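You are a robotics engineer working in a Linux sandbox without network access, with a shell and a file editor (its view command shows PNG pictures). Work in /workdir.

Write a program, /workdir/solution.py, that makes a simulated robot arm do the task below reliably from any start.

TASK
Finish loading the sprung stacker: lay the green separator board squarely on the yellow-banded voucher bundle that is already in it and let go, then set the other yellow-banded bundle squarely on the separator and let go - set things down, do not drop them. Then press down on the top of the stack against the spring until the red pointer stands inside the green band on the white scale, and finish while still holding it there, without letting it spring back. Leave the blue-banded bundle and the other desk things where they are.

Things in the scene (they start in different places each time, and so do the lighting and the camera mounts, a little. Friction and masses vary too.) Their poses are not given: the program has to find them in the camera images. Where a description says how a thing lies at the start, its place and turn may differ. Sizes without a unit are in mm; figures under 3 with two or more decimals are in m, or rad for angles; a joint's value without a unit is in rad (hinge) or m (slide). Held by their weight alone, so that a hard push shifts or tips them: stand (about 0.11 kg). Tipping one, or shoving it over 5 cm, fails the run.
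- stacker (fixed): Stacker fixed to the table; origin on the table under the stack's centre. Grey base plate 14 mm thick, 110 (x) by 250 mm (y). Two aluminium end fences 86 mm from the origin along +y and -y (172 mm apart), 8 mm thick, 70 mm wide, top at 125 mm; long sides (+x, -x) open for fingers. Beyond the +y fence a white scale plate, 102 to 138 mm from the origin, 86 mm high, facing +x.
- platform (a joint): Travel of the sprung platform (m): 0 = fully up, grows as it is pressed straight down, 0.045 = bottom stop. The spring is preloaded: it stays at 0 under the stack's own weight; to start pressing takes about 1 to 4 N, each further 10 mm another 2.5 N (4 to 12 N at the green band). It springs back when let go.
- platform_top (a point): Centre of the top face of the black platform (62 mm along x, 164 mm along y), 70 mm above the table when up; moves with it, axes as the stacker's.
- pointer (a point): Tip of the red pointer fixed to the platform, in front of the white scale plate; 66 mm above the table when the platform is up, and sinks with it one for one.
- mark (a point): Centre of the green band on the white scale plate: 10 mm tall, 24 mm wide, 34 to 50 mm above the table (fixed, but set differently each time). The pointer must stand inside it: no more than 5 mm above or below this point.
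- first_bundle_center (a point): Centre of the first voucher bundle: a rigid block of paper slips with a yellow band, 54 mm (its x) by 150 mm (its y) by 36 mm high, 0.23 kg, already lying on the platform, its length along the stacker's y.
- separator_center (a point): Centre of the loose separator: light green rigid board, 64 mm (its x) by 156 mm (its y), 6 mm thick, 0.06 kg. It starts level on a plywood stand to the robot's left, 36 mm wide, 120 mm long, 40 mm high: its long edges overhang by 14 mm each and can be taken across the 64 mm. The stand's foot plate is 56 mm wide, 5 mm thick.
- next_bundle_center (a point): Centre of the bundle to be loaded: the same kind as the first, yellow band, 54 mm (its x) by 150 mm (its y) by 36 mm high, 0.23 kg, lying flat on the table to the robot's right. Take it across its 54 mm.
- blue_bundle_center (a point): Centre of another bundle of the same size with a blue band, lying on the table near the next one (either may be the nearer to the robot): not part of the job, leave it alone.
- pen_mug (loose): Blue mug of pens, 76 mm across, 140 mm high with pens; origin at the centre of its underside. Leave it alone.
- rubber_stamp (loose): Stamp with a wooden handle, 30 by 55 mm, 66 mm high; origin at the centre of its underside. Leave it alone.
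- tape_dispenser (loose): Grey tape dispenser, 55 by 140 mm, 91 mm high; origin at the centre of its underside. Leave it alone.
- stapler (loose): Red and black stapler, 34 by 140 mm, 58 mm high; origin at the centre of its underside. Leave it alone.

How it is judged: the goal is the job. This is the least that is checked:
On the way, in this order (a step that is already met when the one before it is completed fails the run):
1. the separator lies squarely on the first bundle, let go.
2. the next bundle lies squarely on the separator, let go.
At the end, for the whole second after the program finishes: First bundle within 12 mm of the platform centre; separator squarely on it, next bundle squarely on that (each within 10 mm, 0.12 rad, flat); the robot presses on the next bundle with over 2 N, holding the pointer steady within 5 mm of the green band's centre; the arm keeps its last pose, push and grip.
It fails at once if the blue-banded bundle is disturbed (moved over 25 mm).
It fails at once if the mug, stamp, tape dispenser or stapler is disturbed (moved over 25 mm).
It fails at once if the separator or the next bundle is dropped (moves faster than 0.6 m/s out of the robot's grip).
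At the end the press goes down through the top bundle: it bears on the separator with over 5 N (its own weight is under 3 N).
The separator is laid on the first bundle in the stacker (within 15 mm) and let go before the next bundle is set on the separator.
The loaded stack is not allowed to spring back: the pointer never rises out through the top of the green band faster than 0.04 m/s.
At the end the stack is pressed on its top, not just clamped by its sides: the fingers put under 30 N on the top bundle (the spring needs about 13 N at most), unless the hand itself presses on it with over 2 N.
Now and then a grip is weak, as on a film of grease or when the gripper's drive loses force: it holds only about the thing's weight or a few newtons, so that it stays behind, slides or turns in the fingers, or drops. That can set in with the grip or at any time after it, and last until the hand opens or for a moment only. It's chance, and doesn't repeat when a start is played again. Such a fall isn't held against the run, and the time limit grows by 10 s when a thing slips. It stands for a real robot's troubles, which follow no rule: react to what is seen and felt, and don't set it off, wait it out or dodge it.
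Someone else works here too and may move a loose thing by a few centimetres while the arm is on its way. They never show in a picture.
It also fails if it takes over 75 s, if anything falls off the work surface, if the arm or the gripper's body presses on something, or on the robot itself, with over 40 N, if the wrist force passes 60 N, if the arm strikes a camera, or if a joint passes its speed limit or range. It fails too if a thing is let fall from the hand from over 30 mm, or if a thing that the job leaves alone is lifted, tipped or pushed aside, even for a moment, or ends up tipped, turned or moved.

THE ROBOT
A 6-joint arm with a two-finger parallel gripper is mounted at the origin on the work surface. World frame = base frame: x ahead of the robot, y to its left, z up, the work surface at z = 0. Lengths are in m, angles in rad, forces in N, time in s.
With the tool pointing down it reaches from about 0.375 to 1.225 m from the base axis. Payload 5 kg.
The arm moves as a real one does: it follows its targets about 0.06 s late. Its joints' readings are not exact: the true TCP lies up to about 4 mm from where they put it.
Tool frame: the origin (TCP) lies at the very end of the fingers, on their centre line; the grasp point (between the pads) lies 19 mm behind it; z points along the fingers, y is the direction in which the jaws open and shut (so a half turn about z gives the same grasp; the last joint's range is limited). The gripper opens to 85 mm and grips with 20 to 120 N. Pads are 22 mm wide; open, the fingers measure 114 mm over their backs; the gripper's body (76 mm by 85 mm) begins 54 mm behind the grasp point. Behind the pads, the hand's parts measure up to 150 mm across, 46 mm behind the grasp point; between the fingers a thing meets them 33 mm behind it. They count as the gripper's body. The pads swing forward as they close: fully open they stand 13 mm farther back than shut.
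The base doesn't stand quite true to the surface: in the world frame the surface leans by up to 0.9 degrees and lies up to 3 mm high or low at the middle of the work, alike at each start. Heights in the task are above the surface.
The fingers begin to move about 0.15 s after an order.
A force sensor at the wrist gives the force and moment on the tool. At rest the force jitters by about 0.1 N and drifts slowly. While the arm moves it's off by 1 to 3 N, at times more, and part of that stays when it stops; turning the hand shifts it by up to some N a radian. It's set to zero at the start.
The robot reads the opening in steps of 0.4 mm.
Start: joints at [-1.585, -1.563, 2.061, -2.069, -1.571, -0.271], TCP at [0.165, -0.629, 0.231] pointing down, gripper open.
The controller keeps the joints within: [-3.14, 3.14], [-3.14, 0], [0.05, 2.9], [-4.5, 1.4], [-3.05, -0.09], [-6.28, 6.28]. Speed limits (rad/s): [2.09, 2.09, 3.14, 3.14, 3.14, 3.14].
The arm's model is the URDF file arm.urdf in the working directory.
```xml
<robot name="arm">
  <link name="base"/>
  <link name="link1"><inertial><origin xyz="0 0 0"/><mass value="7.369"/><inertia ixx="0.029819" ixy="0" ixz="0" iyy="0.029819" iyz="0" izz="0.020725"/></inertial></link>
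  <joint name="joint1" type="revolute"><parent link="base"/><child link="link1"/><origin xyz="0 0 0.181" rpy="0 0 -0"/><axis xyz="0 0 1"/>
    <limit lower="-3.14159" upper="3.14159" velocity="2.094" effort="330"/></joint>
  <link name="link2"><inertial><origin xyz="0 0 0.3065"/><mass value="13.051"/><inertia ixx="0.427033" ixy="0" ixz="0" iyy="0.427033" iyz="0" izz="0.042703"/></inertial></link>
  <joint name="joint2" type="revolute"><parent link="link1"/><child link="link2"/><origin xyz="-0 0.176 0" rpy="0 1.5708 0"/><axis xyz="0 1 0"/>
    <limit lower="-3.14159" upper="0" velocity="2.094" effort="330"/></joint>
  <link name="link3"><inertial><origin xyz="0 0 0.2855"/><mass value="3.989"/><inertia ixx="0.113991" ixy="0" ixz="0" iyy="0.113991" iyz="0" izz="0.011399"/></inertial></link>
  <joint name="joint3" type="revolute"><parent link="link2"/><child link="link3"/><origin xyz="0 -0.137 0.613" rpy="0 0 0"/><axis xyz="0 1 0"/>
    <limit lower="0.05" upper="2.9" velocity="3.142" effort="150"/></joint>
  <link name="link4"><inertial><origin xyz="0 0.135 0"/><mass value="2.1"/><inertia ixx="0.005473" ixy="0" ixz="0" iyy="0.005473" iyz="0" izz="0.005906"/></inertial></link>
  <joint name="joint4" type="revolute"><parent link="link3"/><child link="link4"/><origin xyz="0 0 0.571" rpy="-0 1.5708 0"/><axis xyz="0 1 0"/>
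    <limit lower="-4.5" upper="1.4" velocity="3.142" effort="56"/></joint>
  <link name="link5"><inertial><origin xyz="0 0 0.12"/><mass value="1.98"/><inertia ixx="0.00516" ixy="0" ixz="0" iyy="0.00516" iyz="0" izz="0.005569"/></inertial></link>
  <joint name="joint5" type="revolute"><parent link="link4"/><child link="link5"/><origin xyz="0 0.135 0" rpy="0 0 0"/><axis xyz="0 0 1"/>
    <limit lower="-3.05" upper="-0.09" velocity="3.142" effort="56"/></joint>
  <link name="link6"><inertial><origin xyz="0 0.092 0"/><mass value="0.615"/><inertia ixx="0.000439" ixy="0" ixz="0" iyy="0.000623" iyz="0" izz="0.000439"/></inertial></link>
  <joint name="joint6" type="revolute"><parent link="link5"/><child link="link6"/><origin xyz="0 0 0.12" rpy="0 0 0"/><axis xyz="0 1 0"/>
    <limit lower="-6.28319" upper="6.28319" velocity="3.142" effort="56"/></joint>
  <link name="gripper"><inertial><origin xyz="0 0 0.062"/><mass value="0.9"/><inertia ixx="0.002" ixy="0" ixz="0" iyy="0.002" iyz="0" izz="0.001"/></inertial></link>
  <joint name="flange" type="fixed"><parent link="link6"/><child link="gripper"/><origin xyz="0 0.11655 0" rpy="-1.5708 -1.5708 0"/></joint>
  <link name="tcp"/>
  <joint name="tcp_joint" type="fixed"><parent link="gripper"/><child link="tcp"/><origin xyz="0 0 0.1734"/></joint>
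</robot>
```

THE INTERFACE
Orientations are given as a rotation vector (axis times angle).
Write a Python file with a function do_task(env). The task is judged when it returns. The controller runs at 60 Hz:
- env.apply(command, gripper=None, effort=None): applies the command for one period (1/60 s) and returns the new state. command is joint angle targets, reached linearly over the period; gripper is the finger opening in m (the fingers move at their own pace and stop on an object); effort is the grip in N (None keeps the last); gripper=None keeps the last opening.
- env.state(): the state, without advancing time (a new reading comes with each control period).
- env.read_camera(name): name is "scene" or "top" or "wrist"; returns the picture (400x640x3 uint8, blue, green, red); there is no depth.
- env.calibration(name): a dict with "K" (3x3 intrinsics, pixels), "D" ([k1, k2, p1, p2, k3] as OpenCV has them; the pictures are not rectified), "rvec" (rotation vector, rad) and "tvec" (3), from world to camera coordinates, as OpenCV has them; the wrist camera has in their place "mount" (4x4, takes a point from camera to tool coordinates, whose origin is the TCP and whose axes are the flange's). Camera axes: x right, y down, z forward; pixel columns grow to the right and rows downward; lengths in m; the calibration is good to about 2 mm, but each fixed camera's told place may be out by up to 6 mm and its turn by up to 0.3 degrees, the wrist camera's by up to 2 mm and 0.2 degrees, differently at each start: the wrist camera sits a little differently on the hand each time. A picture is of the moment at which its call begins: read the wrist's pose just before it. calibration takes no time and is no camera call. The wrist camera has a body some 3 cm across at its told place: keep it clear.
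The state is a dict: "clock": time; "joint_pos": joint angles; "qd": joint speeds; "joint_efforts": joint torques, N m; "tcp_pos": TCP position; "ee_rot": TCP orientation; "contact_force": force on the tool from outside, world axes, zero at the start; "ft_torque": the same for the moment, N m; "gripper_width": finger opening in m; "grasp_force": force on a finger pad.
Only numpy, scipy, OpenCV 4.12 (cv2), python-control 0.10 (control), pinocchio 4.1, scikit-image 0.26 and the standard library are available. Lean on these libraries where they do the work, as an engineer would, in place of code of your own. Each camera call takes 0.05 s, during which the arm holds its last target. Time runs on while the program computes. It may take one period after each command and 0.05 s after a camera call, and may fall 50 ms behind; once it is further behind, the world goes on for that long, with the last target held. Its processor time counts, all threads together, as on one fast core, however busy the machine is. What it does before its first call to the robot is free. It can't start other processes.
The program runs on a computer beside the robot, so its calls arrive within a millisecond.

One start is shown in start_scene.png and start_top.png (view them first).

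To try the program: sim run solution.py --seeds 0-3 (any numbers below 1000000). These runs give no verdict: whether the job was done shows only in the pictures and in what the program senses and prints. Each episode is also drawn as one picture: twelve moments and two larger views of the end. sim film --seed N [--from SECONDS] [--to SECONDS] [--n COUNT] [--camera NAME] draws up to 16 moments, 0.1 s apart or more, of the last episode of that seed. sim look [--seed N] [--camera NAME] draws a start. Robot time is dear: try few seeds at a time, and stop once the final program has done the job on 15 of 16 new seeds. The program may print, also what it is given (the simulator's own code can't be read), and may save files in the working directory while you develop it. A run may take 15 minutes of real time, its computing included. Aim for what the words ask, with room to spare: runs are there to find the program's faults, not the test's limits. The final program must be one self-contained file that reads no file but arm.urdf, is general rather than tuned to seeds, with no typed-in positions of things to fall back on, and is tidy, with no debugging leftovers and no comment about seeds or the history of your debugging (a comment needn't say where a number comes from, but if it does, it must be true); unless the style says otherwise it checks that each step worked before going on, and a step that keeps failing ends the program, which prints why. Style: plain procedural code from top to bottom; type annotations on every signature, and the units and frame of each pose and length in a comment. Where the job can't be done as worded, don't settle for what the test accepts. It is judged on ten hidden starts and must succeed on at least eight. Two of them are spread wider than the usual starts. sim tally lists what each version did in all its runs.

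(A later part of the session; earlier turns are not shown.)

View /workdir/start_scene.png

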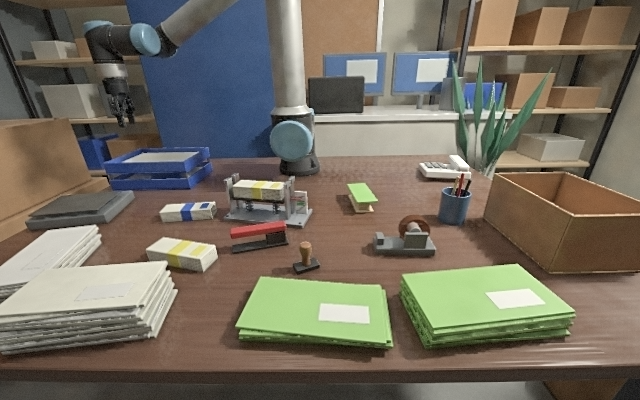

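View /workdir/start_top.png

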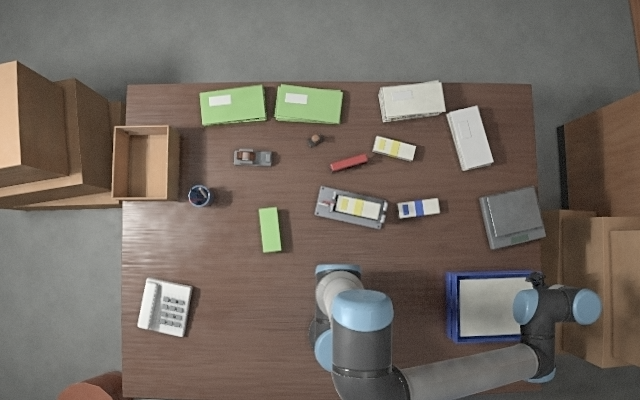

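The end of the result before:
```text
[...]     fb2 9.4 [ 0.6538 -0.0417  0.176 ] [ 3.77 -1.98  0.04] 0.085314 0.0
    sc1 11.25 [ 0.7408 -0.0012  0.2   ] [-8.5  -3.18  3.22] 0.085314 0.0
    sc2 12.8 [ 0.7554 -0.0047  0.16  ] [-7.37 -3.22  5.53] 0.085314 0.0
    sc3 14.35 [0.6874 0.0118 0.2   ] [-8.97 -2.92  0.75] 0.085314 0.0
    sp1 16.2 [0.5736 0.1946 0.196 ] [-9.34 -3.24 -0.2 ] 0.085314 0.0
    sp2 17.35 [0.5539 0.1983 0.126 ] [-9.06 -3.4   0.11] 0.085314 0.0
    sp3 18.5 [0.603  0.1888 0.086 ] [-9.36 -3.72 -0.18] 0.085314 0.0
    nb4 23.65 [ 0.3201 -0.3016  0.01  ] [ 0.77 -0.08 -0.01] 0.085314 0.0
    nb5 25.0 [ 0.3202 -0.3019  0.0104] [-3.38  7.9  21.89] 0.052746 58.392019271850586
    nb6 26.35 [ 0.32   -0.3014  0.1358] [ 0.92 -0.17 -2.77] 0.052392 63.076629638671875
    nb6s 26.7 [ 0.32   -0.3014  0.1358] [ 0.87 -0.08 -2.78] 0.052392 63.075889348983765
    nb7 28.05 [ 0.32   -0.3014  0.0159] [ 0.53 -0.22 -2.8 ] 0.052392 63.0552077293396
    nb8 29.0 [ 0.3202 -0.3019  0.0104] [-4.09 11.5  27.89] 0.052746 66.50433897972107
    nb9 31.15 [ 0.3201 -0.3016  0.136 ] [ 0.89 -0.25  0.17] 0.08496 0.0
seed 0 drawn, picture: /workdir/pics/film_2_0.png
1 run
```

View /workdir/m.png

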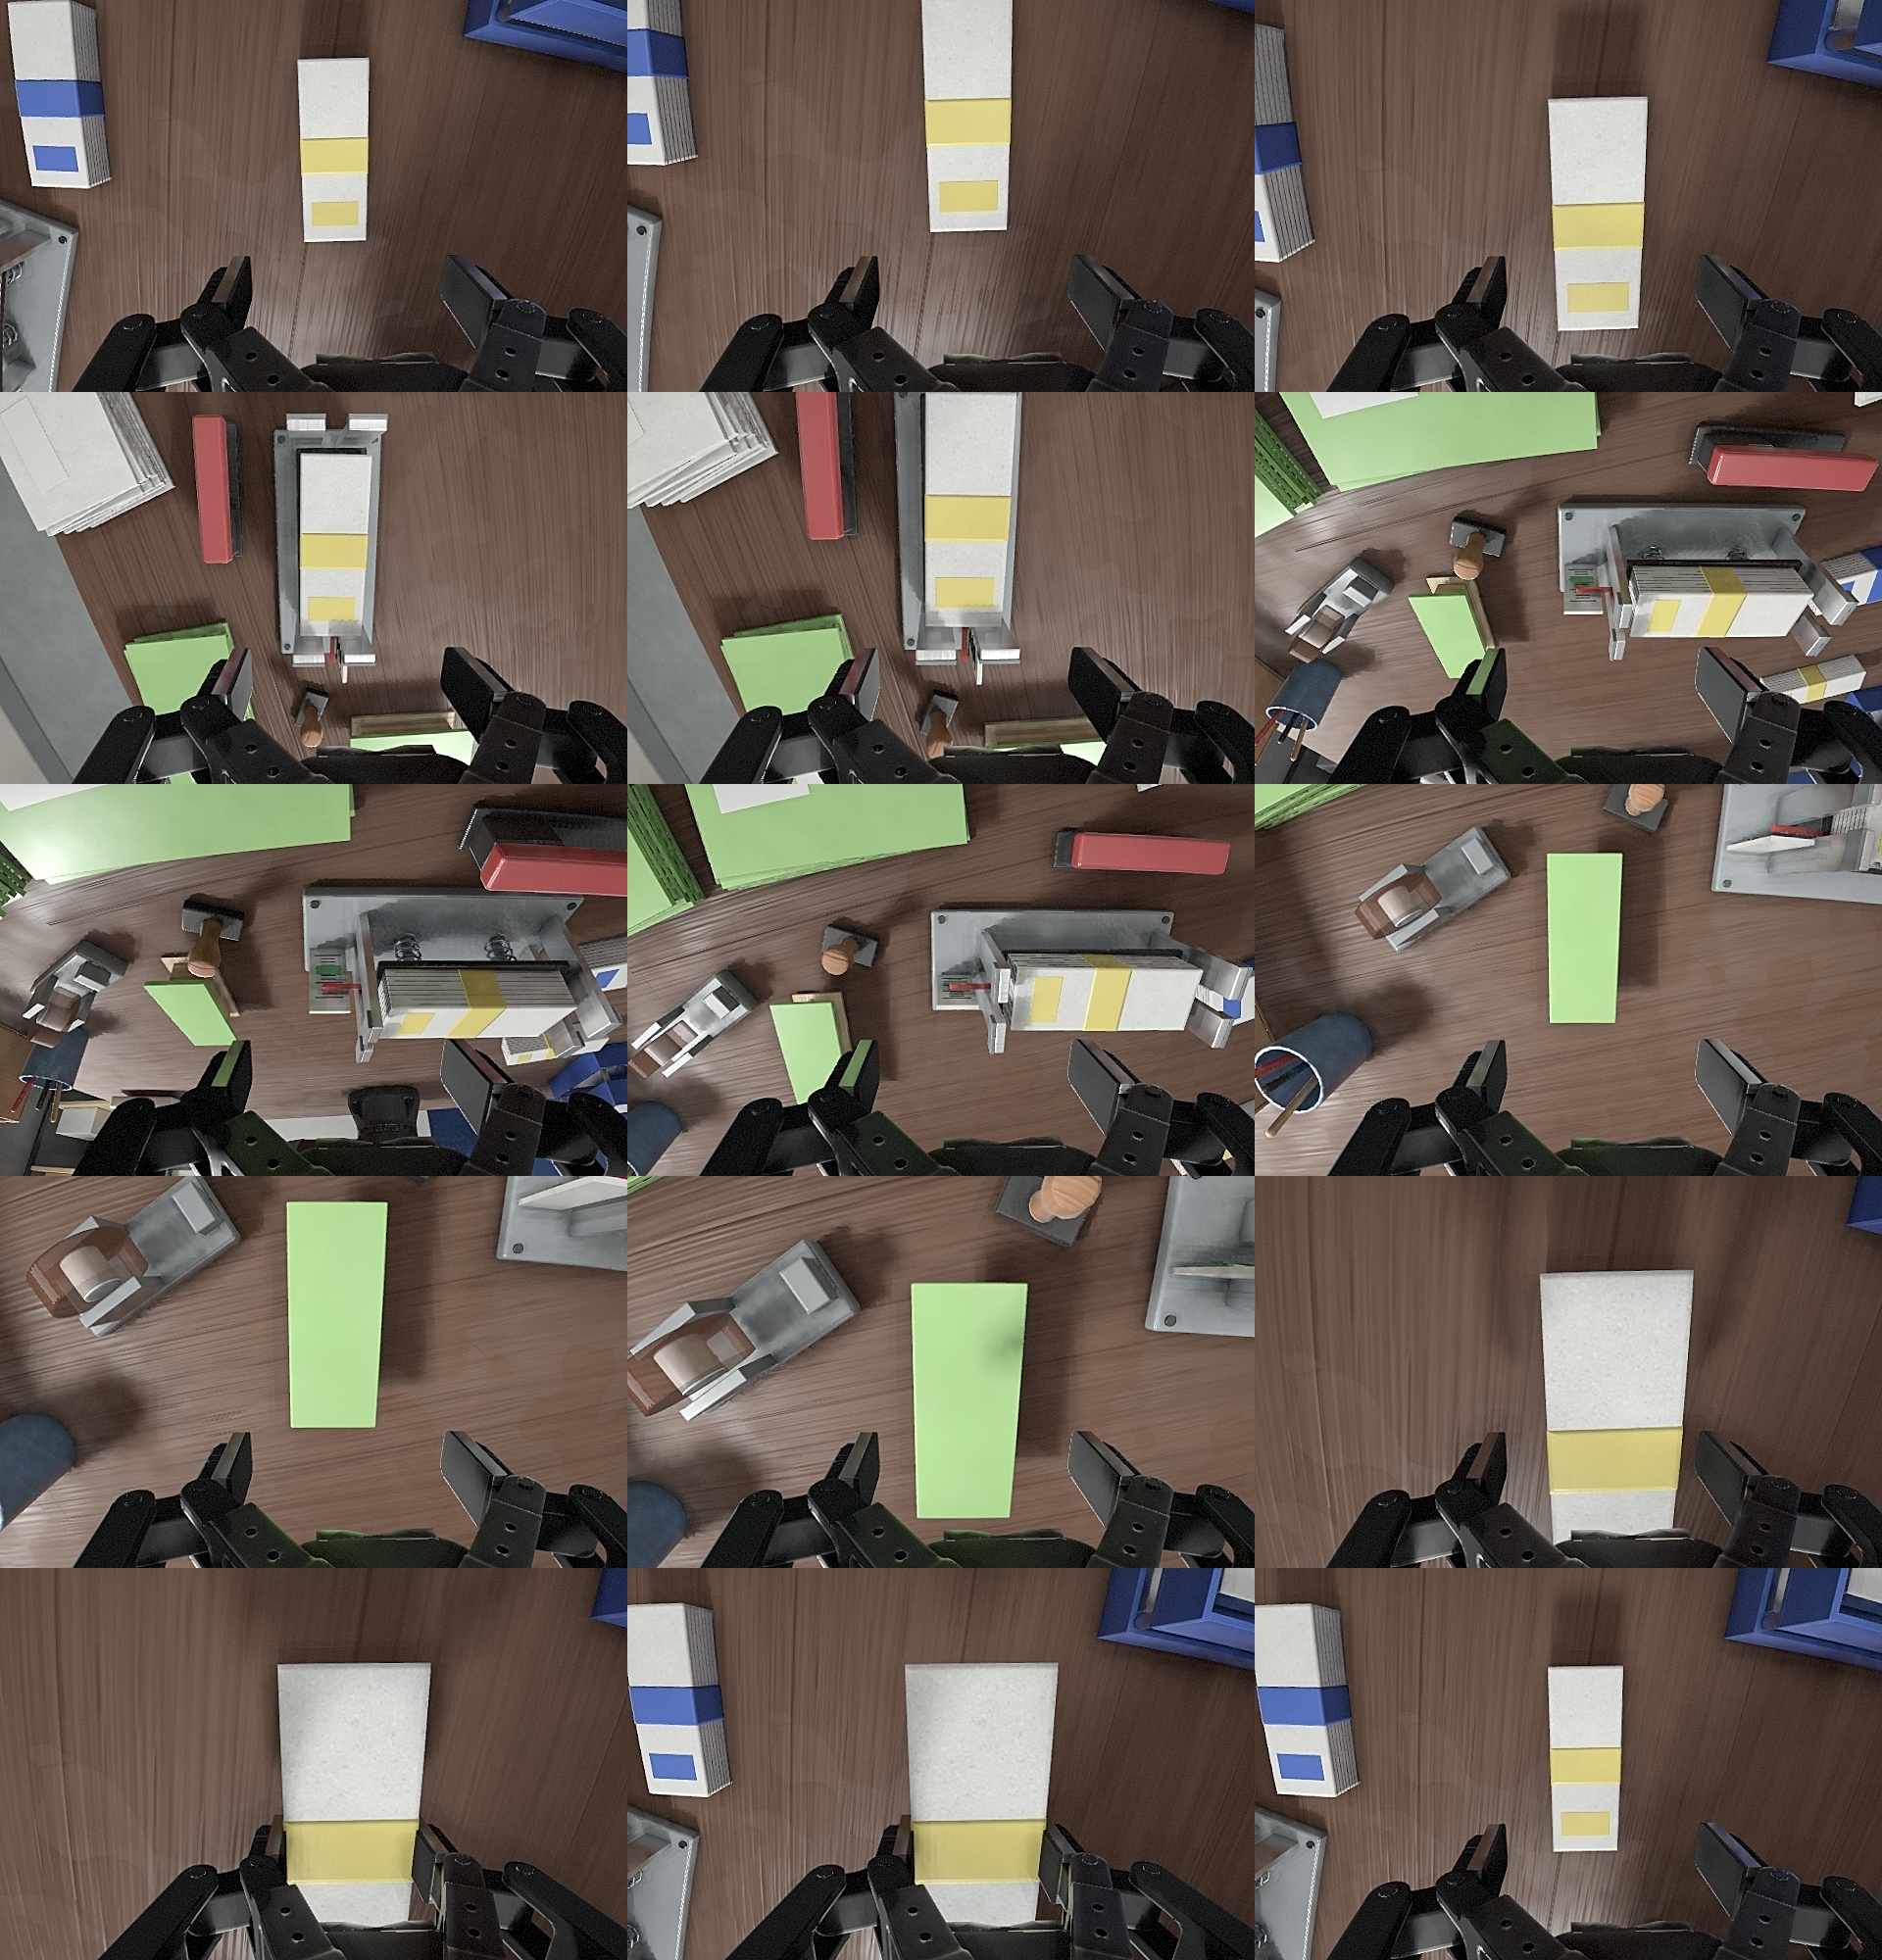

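```bash
cd /workdir; python3 -c "
import pickle,cv2,numpy as np
import matplotlib;matplotlib.use('Agg');import matplotlib.pyplot as P
p,l=pickle.load(open('d/p1.pkl','rb'))
r=lambda n,x,y:cv2.resize(p[n][0][y-50:y+50,x-50:x+50],None,fx=6,fy=6,interpolation=cv2.INTER_CUBIC)
cv2.imwrite('m.png',np.vstack([np.hstack([r('sc1',345,200),r('sc2',340,200),r('sc3',350,205)]),np.hstack([r('fb1',340,240),r('fb1',340,60),r('nb6s',300,225)])]))
t=np.array([s['clock'] for s,_ in l]);f,a=P.subplots(5,figsize=(16,12))
a[0].plot(t,[s['contact_force'] for s,_ in l]);a[0].set_ylim(-10,10);a[0].grid()
m=t>23
a[1].plot(t[m],np.array([s['contact_force'] for s,_ in l])[m],'.-');a[1].grid()
a[2].plot(t[m],np.array([[s['gripper_width']*1e3,s['grasp_force']] for s,_ in l])[m],'.-')
a[3].plot(t,[1e3*(s['tcp_pos']-T[:3,3]) for s,T in l]);a[3].set_ylim(-2,2)
a[4].plot(t[m],np.array([s['ft_torque'] for s,_ in l])[m]);a[4].set_ylim(-.5,.5)
P.tight_layout();P.savefig('n.png')"
```

View /workdir/m.png

View /workdir/n.png

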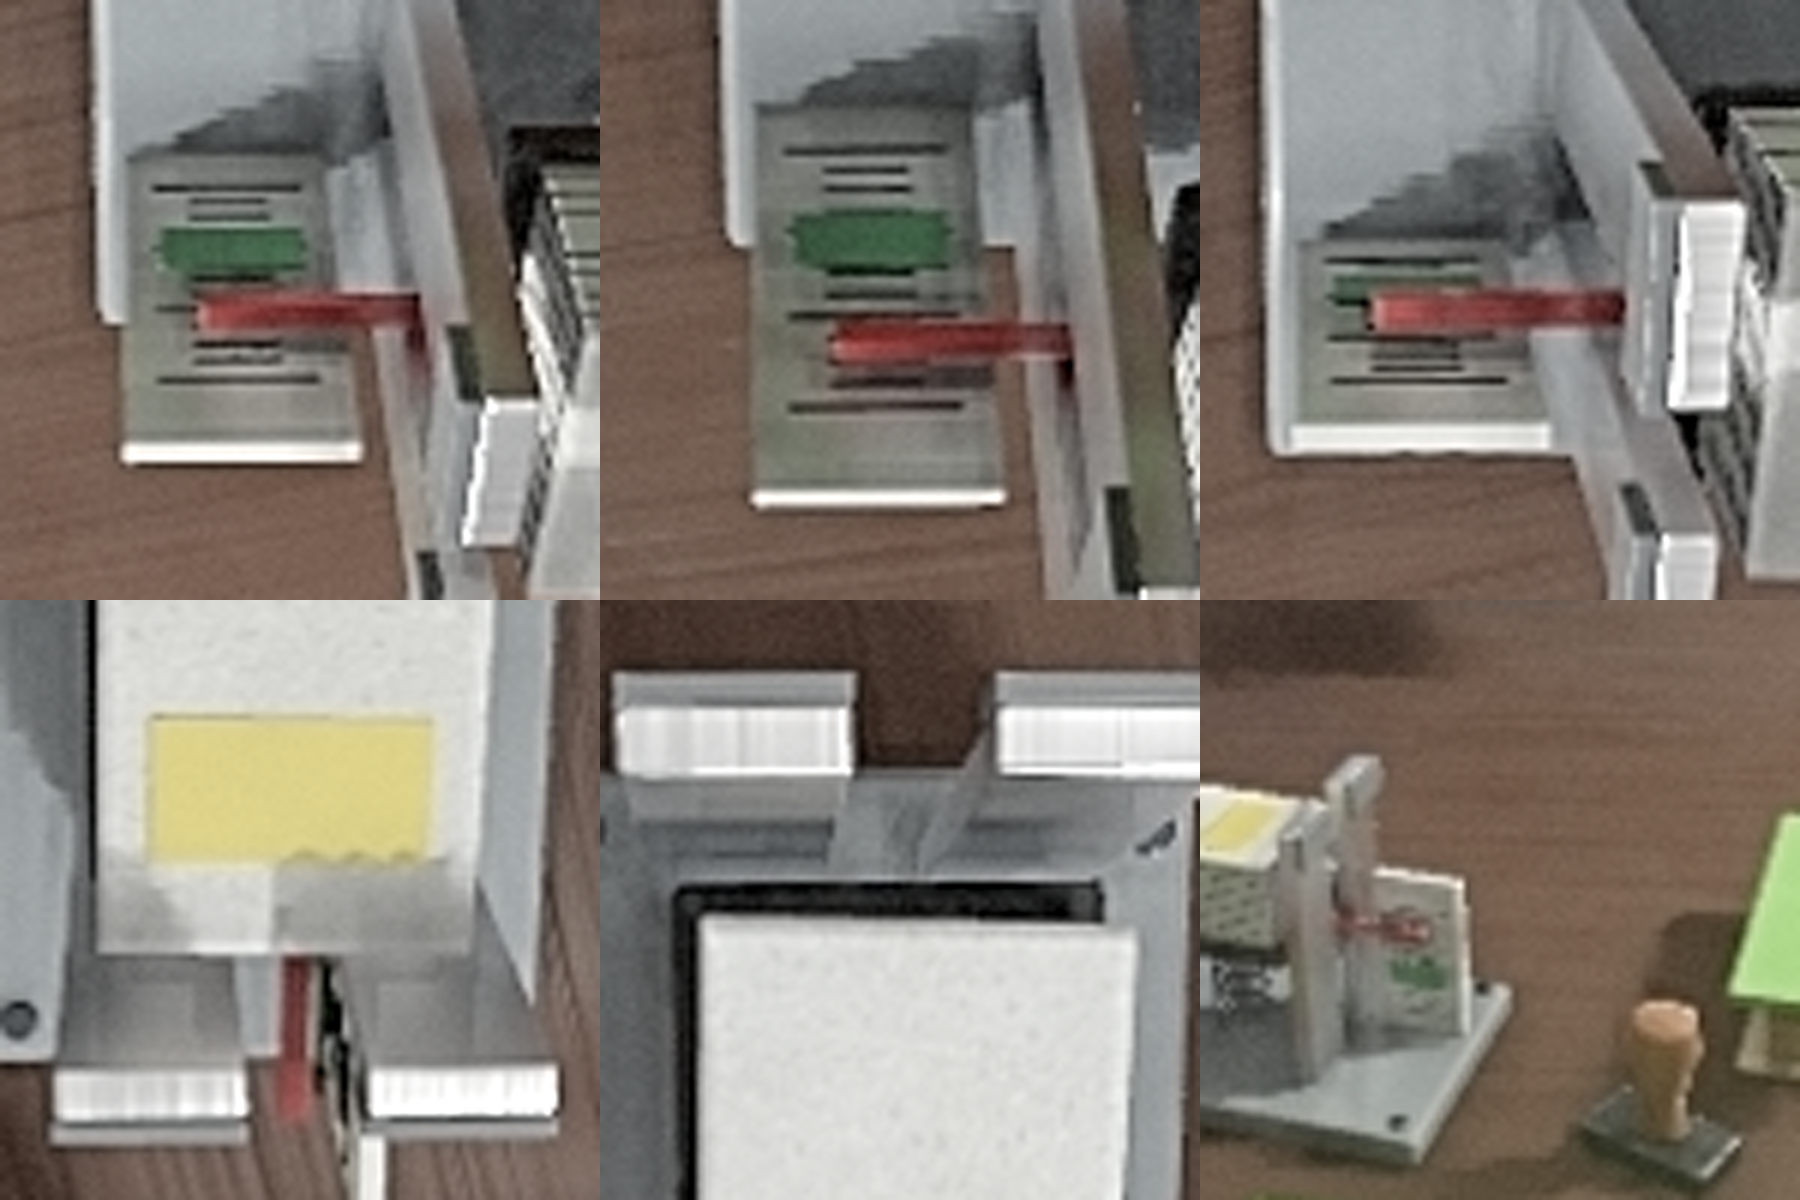

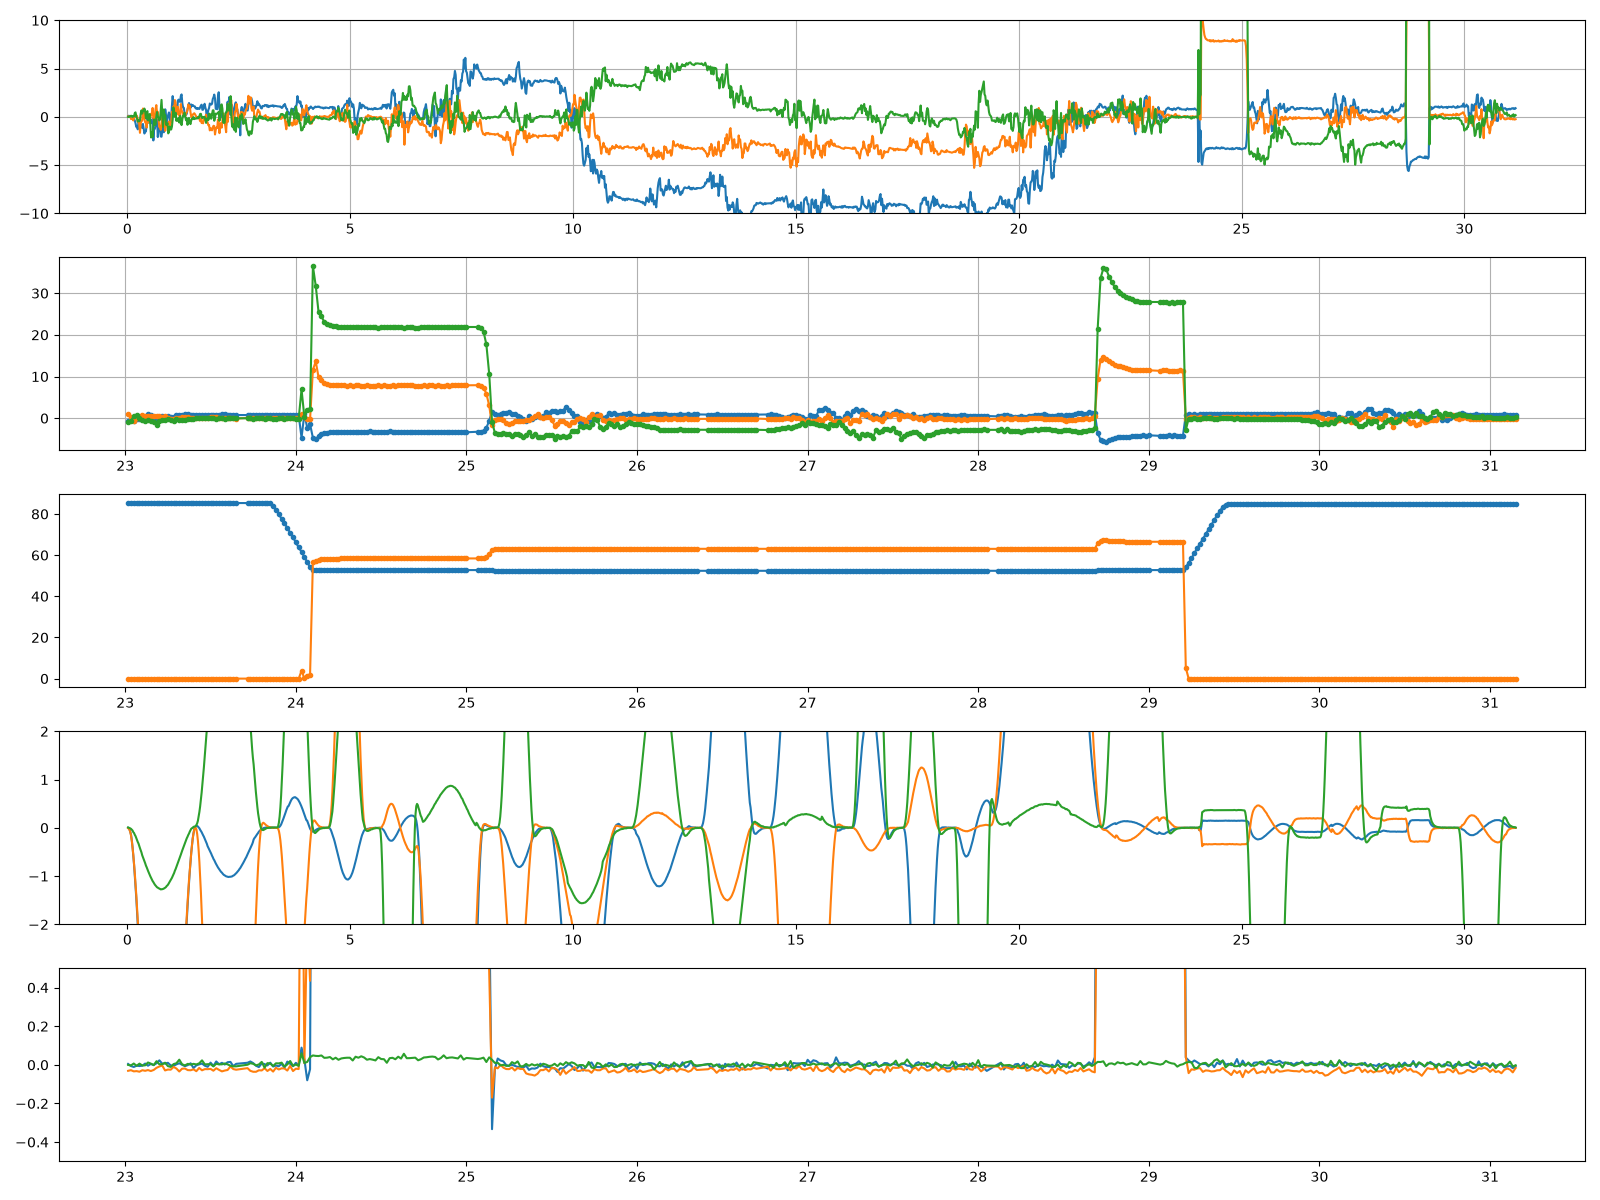

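```bash
cd /workdir; cat > solution.py <<'E'
"""Load the sprung stacker with the separator and the second bundle, then press the stack to the mark.

Units: lengths in m, angles in rad, forces in N, times in s, picture positions in pixels.
A pose is a 4x4 matrix, in the world frame unless its comment names another.
A thing's frame: origin at the centre of its top face, x along its length, z up.
The stack's frame is the first bundle's, with x pointing away from the scale.
"""
from typing import Any, Callable, NamedTuple, Optional

import cv2
import numpy as np
import pinocchio as pin
from scipy.ndimage import gaussian_filter1d, map_coordinates
from scipy.optimize import least_squares
from scipy.spatial.transform import Rotation


class Thing(NamedTuple):
    name: str
    length: float      # m, along its x
    width: float       # m, along its y, the way it is gripped
    height: float      # m
    band: float        # m, extent of the yellow band along its x; 0 if it has none
    grip_depth: float  # m, how far the finger ends reach below its top face


class View(NamedTuple):
    lab: np.ndarray              # the picture as CIE L*a*b*, floats
    K: np.ndarray                # intrinsics, pixels
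    D: np.ndarray                # distortion
    camera: np.ndarray           # camera pose, world frame
    tool: Optional[np.ndarray]   # TCP pose, world frame; None for a fixed camera
    opening: float               # m, between the fingers


SEPARATOR = Thing("separator", 0.156, 0.064, 0.006, 0.0, 0.016)
BUNDLE = Thing("bundle", 0.150, 0.054, 0.036, 0.028, 0.026)

# Heights above the table, m.
STAND_TOP = 0.040
FIRST_BUNDLE_TOP = 0.106
FENCE_TOP = 0.125
POINTER_UP = 0.066


# ---------------------------------------------------------------- geometry

def make_pose(xyz: Any, yaw: float = 0.0, pitch: float = 0.0, roll: float = 0.0) -> np.ndarray:
    """Pose from a position (m) and ZYX Euler angles (rad)."""
    pose = np.eye(4)
    pose[:3, :3] = pin.rpy.rpyToMatrix(roll, pitch, yaw)
    pose[:3, 3] = xyz
    return pose


def transform(pose: np.ndarray, points: np.ndarray) -> np.ndarray:
    """Points (m) taken from the pose's own frame to its parent frame."""
    return points @ pose[:3, :3].T + pose[:3, 3]


def yaw_of(pose: np.ndarray) -> float:
    """Heading of the pose's x axis, rad."""
    return float(np.arctan2(pose[1, 0], pose[0, 0]))


def tilt_of(pose: np.ndarray) -> float:
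    """Angle between the pose's z axis and its parent's, rad."""
    return float(np.arccos(np.clip(pose[2, 2], -1.0, 1.0)))


def levelled(pose: np.ndarray) -> np.ndarray:
    """The pose without its tilt."""
    return make_pose(pose[:3, 3], yaw_of(pose))


def facing(pose: np.ndarray, yaw: float) -> np.ndarray:
    """A thing's pose or its half-turned twin, whichever heads nearer to yaw (rad, world)."""
    return pose if np.cos(yaw_of(pose) - yaw) >= 0 else pose @ make_pose((0, 0, 0), np.pi)


def finger_setback(opening: float) -> float:
    """How far the finger ends stand behind the TCP (m) at an opening (m): they swing on 57 mm links."""
    return float(0.057 - np.sqrt(0.057 ** 2 - (opening / 2 - 0.006) ** 2))


# ---------------------------------------------------------------- vision

def make_view(picture: np.ndarray, calibration: dict, state: dict) -> View:
    """Join a picture with the camera's pose at the moment it was taken."""
    lab = cv2.cvtColor(picture.astype(np.float32) / 255, cv2.COLOR_BGR2Lab)
    tool = None
    if "mount" in calibration:
        tool = make_pose(state["tcp_pos"])
        tool[:3, :3] = Rotation.from_rotvec(state["ee_rot"]).as_matrix()
        camera = tool @ calibration["mount"]
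    else:
        world = make_pose(calibration["tvec"])  # world in the camera frame
        world[:3, :3] = Rotation.from_rotvec(calibration["rvec"]).as_matrix()
        camera = np.linalg.inv(world)
    return View(lab, np.array(calibration["K"]), np.array(calibration["D"]), camera, tool, state["gripper_width"])


def project(view: View, points: np.ndarray) -> np.ndarray:
    """Pixels of world points (m), in the same array layout."""
    local = transform(np.linalg.inv(view.camera), points).reshape(-1, 3)
    pixels = cv2.projectPoints(local, np.zeros(3), np.zeros(3), view.K, view.D)[0]
    return pixels.reshape(*points.shape[:-1], 2)


def back_project(view: View, pixels: np.ndarray, z: float) -> np.ndarray:
    """World points (m) where the pixels' rays meet the level plane at world height z (m)."""
    flat = cv2.undistortPoints(np.asarray(pixels, float).reshape(-1, 1, 2), view.K, view.D)[:, 0]
    rays = np.c_[flat, np.ones(len(flat))] @ view.camera[:3, :3].T
    return view.camera[:3, 3] + rays * (z - view.camera[2, 3]) / rays[:, 2:]


def sample(channel: np.ndarray, pixels: np.ndarray) -> np.ndarray:
    """Values of one picture channel at sub-pixel positions."""
    return map_coordinates(channel, [pixels[..., 1], pixels[..., 0]], order=1, mode="nearest")


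def visible(view: View, points: np.ndarray) -> np.ndarray:
    """Which world points (m) lie inside the picture and are not hidden by the hand."""
    pixels = project(view, points)
    seen = np.all((pixels > 4) & (pixels < np.array(view.lab.shape[1::-1]) - 5), axis=-1)
    if view.tool is not None:
        to_tool = np.linalg.inv(view.tool)
        eye, local = transform(to_tool, view.camera[:3, 3]), transform(to_tool, points)  # tool frame, m
        for x in (0.014, 0.0, -0.014):  # planes through the fingers, tool frame, m
            share = (eye[0] - x) / np.maximum(eye[0] - local[..., 0], 1e-6)
            cross = eye + share[..., None] * (local - eye)
            finger = (np.abs(cross[..., 1]) > view.opening / 2 - 0.006) & (cross[..., 2] < 0.004)
            seen &= ~((share <= 1) & (finger | (cross[..., 2] < -0.062 - x)))
    return seen


def colour_blobs(view: View, thing: Thing) -> list[np.ndarray]:
    """Outlines (pixels) of the patches that have the separator's green or the band's yellow."""
    light, a, b = cv2.split(view.lab)
    if thing.band:
        mask = (light > 55) & (b > 22) & (a > -0.42 * b) & (a < 0.25 * b)
    else:
        mask = (light > 50) & (a < -12) & (a < -0.45 * b)
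    mask = cv2.morphologyEx(mask.astype(np.uint8), cv2.MORPH_OPEN, np.ones((3, 3), np.uint8))
    contours = cv2.findContours(mask, cv2.RETR_EXTERNAL, cv2.CHAIN_APPROX_NONE)[0]
    return [c[:, 0] for c in contours if cv2.contourArea(c) > 25]


def blob_box(view: View, blob: np.ndarray, z: float) -> tuple[np.ndarray, float, float]:
    """A blob taken as a level rectangle at world height z: its pose (x along the long side), length and width (m)."""
    m = cv2.moments((back_project(view, blob, z)[:, :2] * 1000).astype(np.float32))
    spread, axes = np.linalg.eigh(np.array([[m["mu20"], m["mu11"]], [m["mu11"], m["mu02"]]]) / m["m00"])
    width, length = np.sqrt(12 * np.abs(spread)) / 1000
    centre = (m["m10"] / m["m00"] / 1000, m["m01"] / m["m00"] / 1000, z)
    return make_pose(centre, np.arctan2(axes[1, 1], axes[0, 1])), length, width


def spot(view: View, thing: Thing, z: float) -> list[np.ndarray]:
    """Rough poses of all things of this kind in a picture from afar, taking their tops at world height z (m)."""
    found = []
    for blob in colour_blobs(view, thing):
        pose, length, width = blob_box(view, blob, z)
        if not thing.band:
            if 0.6 < length / thing.length < 1.2 and 0.4 < width / thing.width < 1.3:
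                found.append(pose)
        elif 0.7 < length / thing.width < 1.7 and 0.6 < width / thing.band < 1.6:
            pose = pose @ make_pose((0, 0, 0), np.pi / 2)
            beside = project(view, transform(pose, np.array([[0.028, 0, 0], [-0.028, 0, 0]])))
            band_light = sample(view.lab[..., 0], project(view, pose[:3, 3][None]))
            if np.all(sample(view.lab[..., 0], beside) > 0.85 * band_light):  # white paper on both sides
                found.append(pose)
    return found


def edge_model(thing: Thing) -> tuple[np.ndarray, np.ndarray, np.ndarray]:
    """Points (m) on the edges of the top face, their outward normals (both in the thing's frame)
    and the L*a*b* channel whose value falls across each."""
    rows = []
    for sign in (-1, 1):
        for x in np.linspace(-0.47, 0.47, 36) * thing.length:
            if not thing.band or abs(x) > thing.band / 2 + 0.002:
                rows.append((x, sign * thing.width / 2, 0, 0, sign, 0, 0))
        for y in np.linspace(-0.42, 0.42, 14) * thing.width:
            rows.append((sign * thing.length / 2, y, 0, sign, 0, 0, 0))
            if thing.band:
                rows.append((sign * thing.band / 2, y, 0, sign, 0, 0, 2))
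    table = np.array(rows)
    return table[:, :3], table[:, 3:6], table[:, 6].astype(int)


def find_edges(view: View, thing: Thing, pose: np.ndarray, reach: float) -> tuple[np.ndarray, ...]:
    """Search reach pixels to each side of the visible model edges. Gives the model points (m, thing's frame),
    the edge pixels found, their normals in the picture, and how sharply each edge falls."""
    points, normals, channels = edge_model(thing)
    keep = visible(view, transform(pose, points))
    points, normals, channels = points[keep], normals[keep], channels[keep]
    if len(points) == 0:
        return points, points[:, :2], points[:, :2], points[:, 0]
    pixels = project(view, transform(pose, points))
    along = project(view, transform(pose, points + 0.001 * np.cross(normals, (0, 0, 1)))) - pixels
    along /= np.linalg.norm(along, axis=1, keepdims=True)
    across = along[:, ::-1] * (1, -1)
    outward = project(view, transform(pose, points + 0.001 * normals)) - pixels
    across *= np.sign(np.sum(across * outward, axis=1, keepdims=True))
    offsets = np.arange(-reach - 2, reach + 2.01, 0.25)
    grid = (pixels[:, None, None] + offsets[:, None, None] * across[:, None, None]
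            + np.array([-1.0, 0.0, 1.0])[:, None] * along[:, None, None])
    profile = np.where(channels[:, None, None] == 0, sample(view.lab[..., 0], grid),
                       2 * sample(view.lab[..., 2], grid)).mean(axis=2)
    fall = -4 * gaussian_filter1d(profile, 3, axis=1, order=1, mode="nearest")
    best = np.argmax(fall * (np.abs(offsets) <= reach) * np.exp(-0.5 * (offsets / reach) ** 2 * (reach > 3)), axis=1)
    return points, pixels + offsets[best, None] * across, across, fall[np.arange(len(best)), best]


def fit_pose(view: View, thing: Thing, guess: np.ndarray) -> tuple[np.ndarray, float]:
    """Fit the top face to the picture's edges. Gives its pose and the share of the visible outline that agrees."""
    pose, agreed = guess, np.zeros(1)
    for reach in (12.0, 6.0, 3.0):
        points, edges, across, fall = find_edges(view, thing, pose, reach)
        sharp = fall > 2.0
        if sharp.sum() < 25:
            return guess, 0.0

        def moved(step: np.ndarray) -> np.ndarray:
            return pose @ make_pose(step[:3], *step[3:])

        def misfit(step: np.ndarray) -> np.ndarray:
            trial = moved(step)
            gaps = np.sum((project(view, transform(trial, points)) - edges) * across, axis=1) * sharp
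            return np.r_[gaps, 10 * (trial[:3, 2] - guess[:3, 2])]

        fit = least_squares(misfit, np.zeros(6), loss="cauchy", f_scale=reach / 6, max_nfev=15,
                            x_scale=(1, 1, 3, 15, 40, 80), ftol=1e-3)
        pose, agreed = moved(fit.x), sharp & (np.abs(fit.fun[:-3]) < 1.2)
    return pose, float(agreed.mean())


def guess_separator(view: View, blob: np.ndarray) -> list[np.ndarray]:
    """The poses of the separator that would put its corners on the blob's."""
    corners = cv2.approxPolyN(cv2.convexHull(blob), 4).reshape(-1, 2).astype(float)[::-1]
    if len(corners) != 4:
        return []
    sides = np.linalg.norm(np.roll(corners, -1, axis=0) - corners, axis=1)
    corners = np.roll(corners, -int(np.argmax(sides)), axis=0)
    model = np.array([[1, 1, 0], [-1, 1, 0], [-1, -1, 0], [1, -1, 0]]) * (SEPARATOR.length, SEPARATOR.width, 0) / 2
    _, turns, places, _ = cv2.solvePnPGeneric(model, np.ascontiguousarray(corners), view.K, view.D,
                                              flags=cv2.SOLVEPNP_IPPE)
    poses = []
    for turn, place in zip(turns, places):
        local = make_pose(place.ravel())  # camera frame
        local[:3, :3] = cv2.Rodrigues(turn)[0]
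        poses.append(view.camera @ local)
    return [pose for pose in poses if np.isfinite(pose).all()]


def guess_bundle(view: View, blob: np.ndarray) -> list[np.ndarray]:
    """The poses of a bundle with its band on the blob whose outlines best follow the picture's edges."""
    points, normals, channels = edge_model(BUNDLE)
    rim = np.stack([points - 0.003 * normals, points + 0.003 * normals])[:, channels == 0]  # inside, outside
    poses = [blob_box(view, blob, z)[0] @ make_pose((0, 0, 0), np.pi / 2 + turn, pitch)
             for z in np.arange(0.026, 0.18, 0.01) for turn in (-0.06, 0.0, 0.06) for pitch in (-0.4, -0.2, 0, 0.2, 0.4)]
    light = sample(view.lab[..., 0], project(view, np.array([transform(pose, rim) for pose in poses])))
    contrast = np.clip(light[:, 0] - light[:, 1], 0, 25).mean(axis=1)
    return [poses[i] for i in np.argsort(-contrast)[:2]]


def recognise(view: View, thing: Thing, near: np.ndarray) -> Optional[np.ndarray]:
    """Pose of the thing in a wrist picture, looked for around a world point (m); None if it is not there."""
    def distance(blob: np.ndarray) -> float:
        return float(np.linalg.norm(blob_box(view, blob, near[2])[0][:3, 3] - near))

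    blobs = [blob for blob in colour_blobs(view, thing) if len(blob) > 60 and distance(blob) < 0.16]
    guess = guess_bundle if thing.band else guess_separator
    best, best_share = None, 0.6
    for blob in sorted(blobs, key=distance)[:3]:
        for start in guess(view, blob):
            pose, share = fit_pose(view, thing, start)
            if share > best_share and -0.012 < pose[2, 3] < 0.19 and tilt_of(pose) < 0.9:
                best, best_share = pose, share
        if best_share > 0.85:
            break
    return best
E
cat > t1.py <<'E'
import pickle,time,numpy as np,cv2
from solution import *
np.set_printoptions(precision=1,suppress=True)
def fmt(T): return None if T is None else f"{T[:3,3]*1e3} rpy {np.degrees(pin.rpy.matrixToRpy(T[:3,:3]))}"
if __name__=='__main__':
  p,l=pickle.load(open('d/p1.pkl','rb'));d=pickle.load(open('d/p0.pkl','rb'))
  for f in ['start_top.png']+[f'pics/look_{i}.png' for i in range(1,7)]:
    v=make_view(cv2.imread(f),d['top'][1],l[0][0])
    print(f,[fmt(x) for x in spot(v,BUNDLE,.036)],[fmt(x) for x in spot(v,SEPARATOR,.046)])
  N=dict(nb=[.32,-.3,.036],fb=[.64,-.1,.106],sp=[.6,.19,.046]);last={}
  for n in 'nb1 nb2 nb3 nb4 nb5 nb9 fb1 fb2 sp1 sp2 sp3'.split():
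    v=make_view(*p[n]);th=SEPARATOR if n[:2]=='sp' else BUNDLE;t=time.time()
    T=recognise(v,th,np.array(N[n[:2]]));t=time.time()-t
    if T is None:print(n,None);continue
    T2,s=fit_pose(v,th,levelled(T));print(n,fmt(T),'|',fmt(T2),round(s,2),round(t,2))
    if th.band:
      P,E,A,F=find_edges(v,th,T,6.);Q=transform(np.linalg.inv(T),back_project(v,E,T[2,3]))*1e3
      print('   band',[np.median(Q[np.isclose(P[:,0],s*th.band/2),0]).round(1) for s in(-1,1)])
E
python3 t1.py
```

```text
start_top.png ['[467.  -82.6  36. ] rpy [   0.     0.  -101.7]', '[ 683.6 -221.9   36. ] rpy [   0.     0.  -106.9]'] ['[388.2 235.8  46. ] rpy [   0.     0.  -173.8]']
pics/look_1.png ['[ 319.8 -302.6   36. ] rpy [  0.    0.  -79.8]', '[ 652.2 -105.4   36. ] rpy [   0.     0.  -105.7]'] ['[603.4 188.8  46. ] rpy [  0.  -0. 168.]']
pics/look_2.png ['[ 358.  -386.5   36. ] rpy [  0.    0.  -72.9]', '[615.4 -46.5  36. ] rpy [  0.    0.  -77.3]'] ['[533.8 245.8  46. ] rpy [  0.   -0.  178.4]']
pics/look_3.png ['[ 404.1 -365.5   36. ] rpy [   0.     0.  -102.5]', '[508.4  55.4  36. ] rpy [   0.     0.  -103.2]'] ['[469.8 372.2  46. ] rpy [   0.     0.  -176.7]']
pics/look_4.png ['[ 559.5 -397.8   36. ] rpy [   0.     0.  -119.5]', '[611.8 -89.4  36. ] rpy [  0.    0.  -90.9]'] ['[586.9 230.1  46. ] rpy [   0.     0.  -166.9]']
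pics/look_5.png ['[ 505.3 -321.5   36. ] rpy [   0.    0. -114.]', '[678.3   1.2  36. ] rpy [   0.     0.  -104.1]'] ['[565.1 314.6  46. ] rpy [  0.   -0.  174.2]']
pics/look_6.png ['[486.6  32.7  36. ] rpy [  0.    0.  -98.4]', '[ 629.2 -329.1   36. ] rpy [   0.     0.  -112.4]'] ['[397. 336.  46.] rpy [   0.     0.  -169.3]']
nb1 [ 317.  -302.4   35. ] rpy [ -0.4  -1.1 -79.7] | [ 317.  -302.4   35.1] rpy [ -0.4  -1.1 -79.7] 0.88 0.08
   band [np.float64(-14.3), np.float64(15.1)]
nb2 [ 317.2 -303.1   35.3] rpy [  0.9  -0.1 -79.8] | [ 317.2 -303.1   35.2] rpy [  0.7   0.  -79.8] 0.85 0.07
   band [np.float64(-15.3), np.float64(14.1)]
nb3 [ 316.6 -302.6   34.3] rpy [ -0.1  -0.4 -79.7] | [ 316.6 -302.6   34.3] rpy [ -0.3  -0.3 -79.7] 0.79 0.14
   band [np.float64(-14.8), np.float64(14.7)]
nb4 [ 316.5 -302.3   34.8] rpy [  0.6   0.7 -79.9] | [ 316.6 -302.3   34.8] rpy [  0.6   0.7 -79.9] 0.82 0.07
   band [np.float64(-14.2), np.float64(15.2)]
nb5 [ 320.4 -302.1   34.8] rpy [  0.2   0.8 -80.6] | [ 320.4 -302.1   34.8] rpy [  0.2   0.9 -80.6] 0.81 0.08
   band [np.float64(-14.2), np.float64(15.2)]
nb9 [ 320.6 -302.5   34.9] rpy [ -0.3  -0.4 -80.5] | [ 320.6 -302.5   34.9] rpy [ -0.2  -0.4 -80.5] 0.94 0.07
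   band [np.float64(-14.6), np.float64(14.8)]
fb1 [637.7 -97.1 105.7] rpy [   1.    -1.7 -104.2] | [637.7 -97.1 105.7] rpy [   1.    -1.6 -104.2] 0.86 0.07
   band [np.float64(-14.2), np.float64(15.1)]
fb2 [637.1 -97.7 115.5] rpy [   1.3   -6.6 -104.4] | [637.1 -97.7 115.6] rpy [   1.1   -6.6 -104.4] 0.79 0.15
   band [np.float64(-13.8), np.float64(14.0)]
sp1 [595.4 189.7  44.3] rpy [  1.2   1.  169.3] | [595.4 189.7  44.3] rpy [  0.9   1.  169.3] 1.0 0.04
sp2 [595.2 189.7  43.4] rpy [  0.6   0.5 169.2] | [595.2 189.7  43.4] rpy [  0.6   0.4 169.2] 1.0 0.04
sp3 [595.4 189.2  43.3] rpy [  0.3   0.3 169.2] | [595.4 189.2  43.4] rpy [  0.2   0.3 169.2] 1.0 0.04
```

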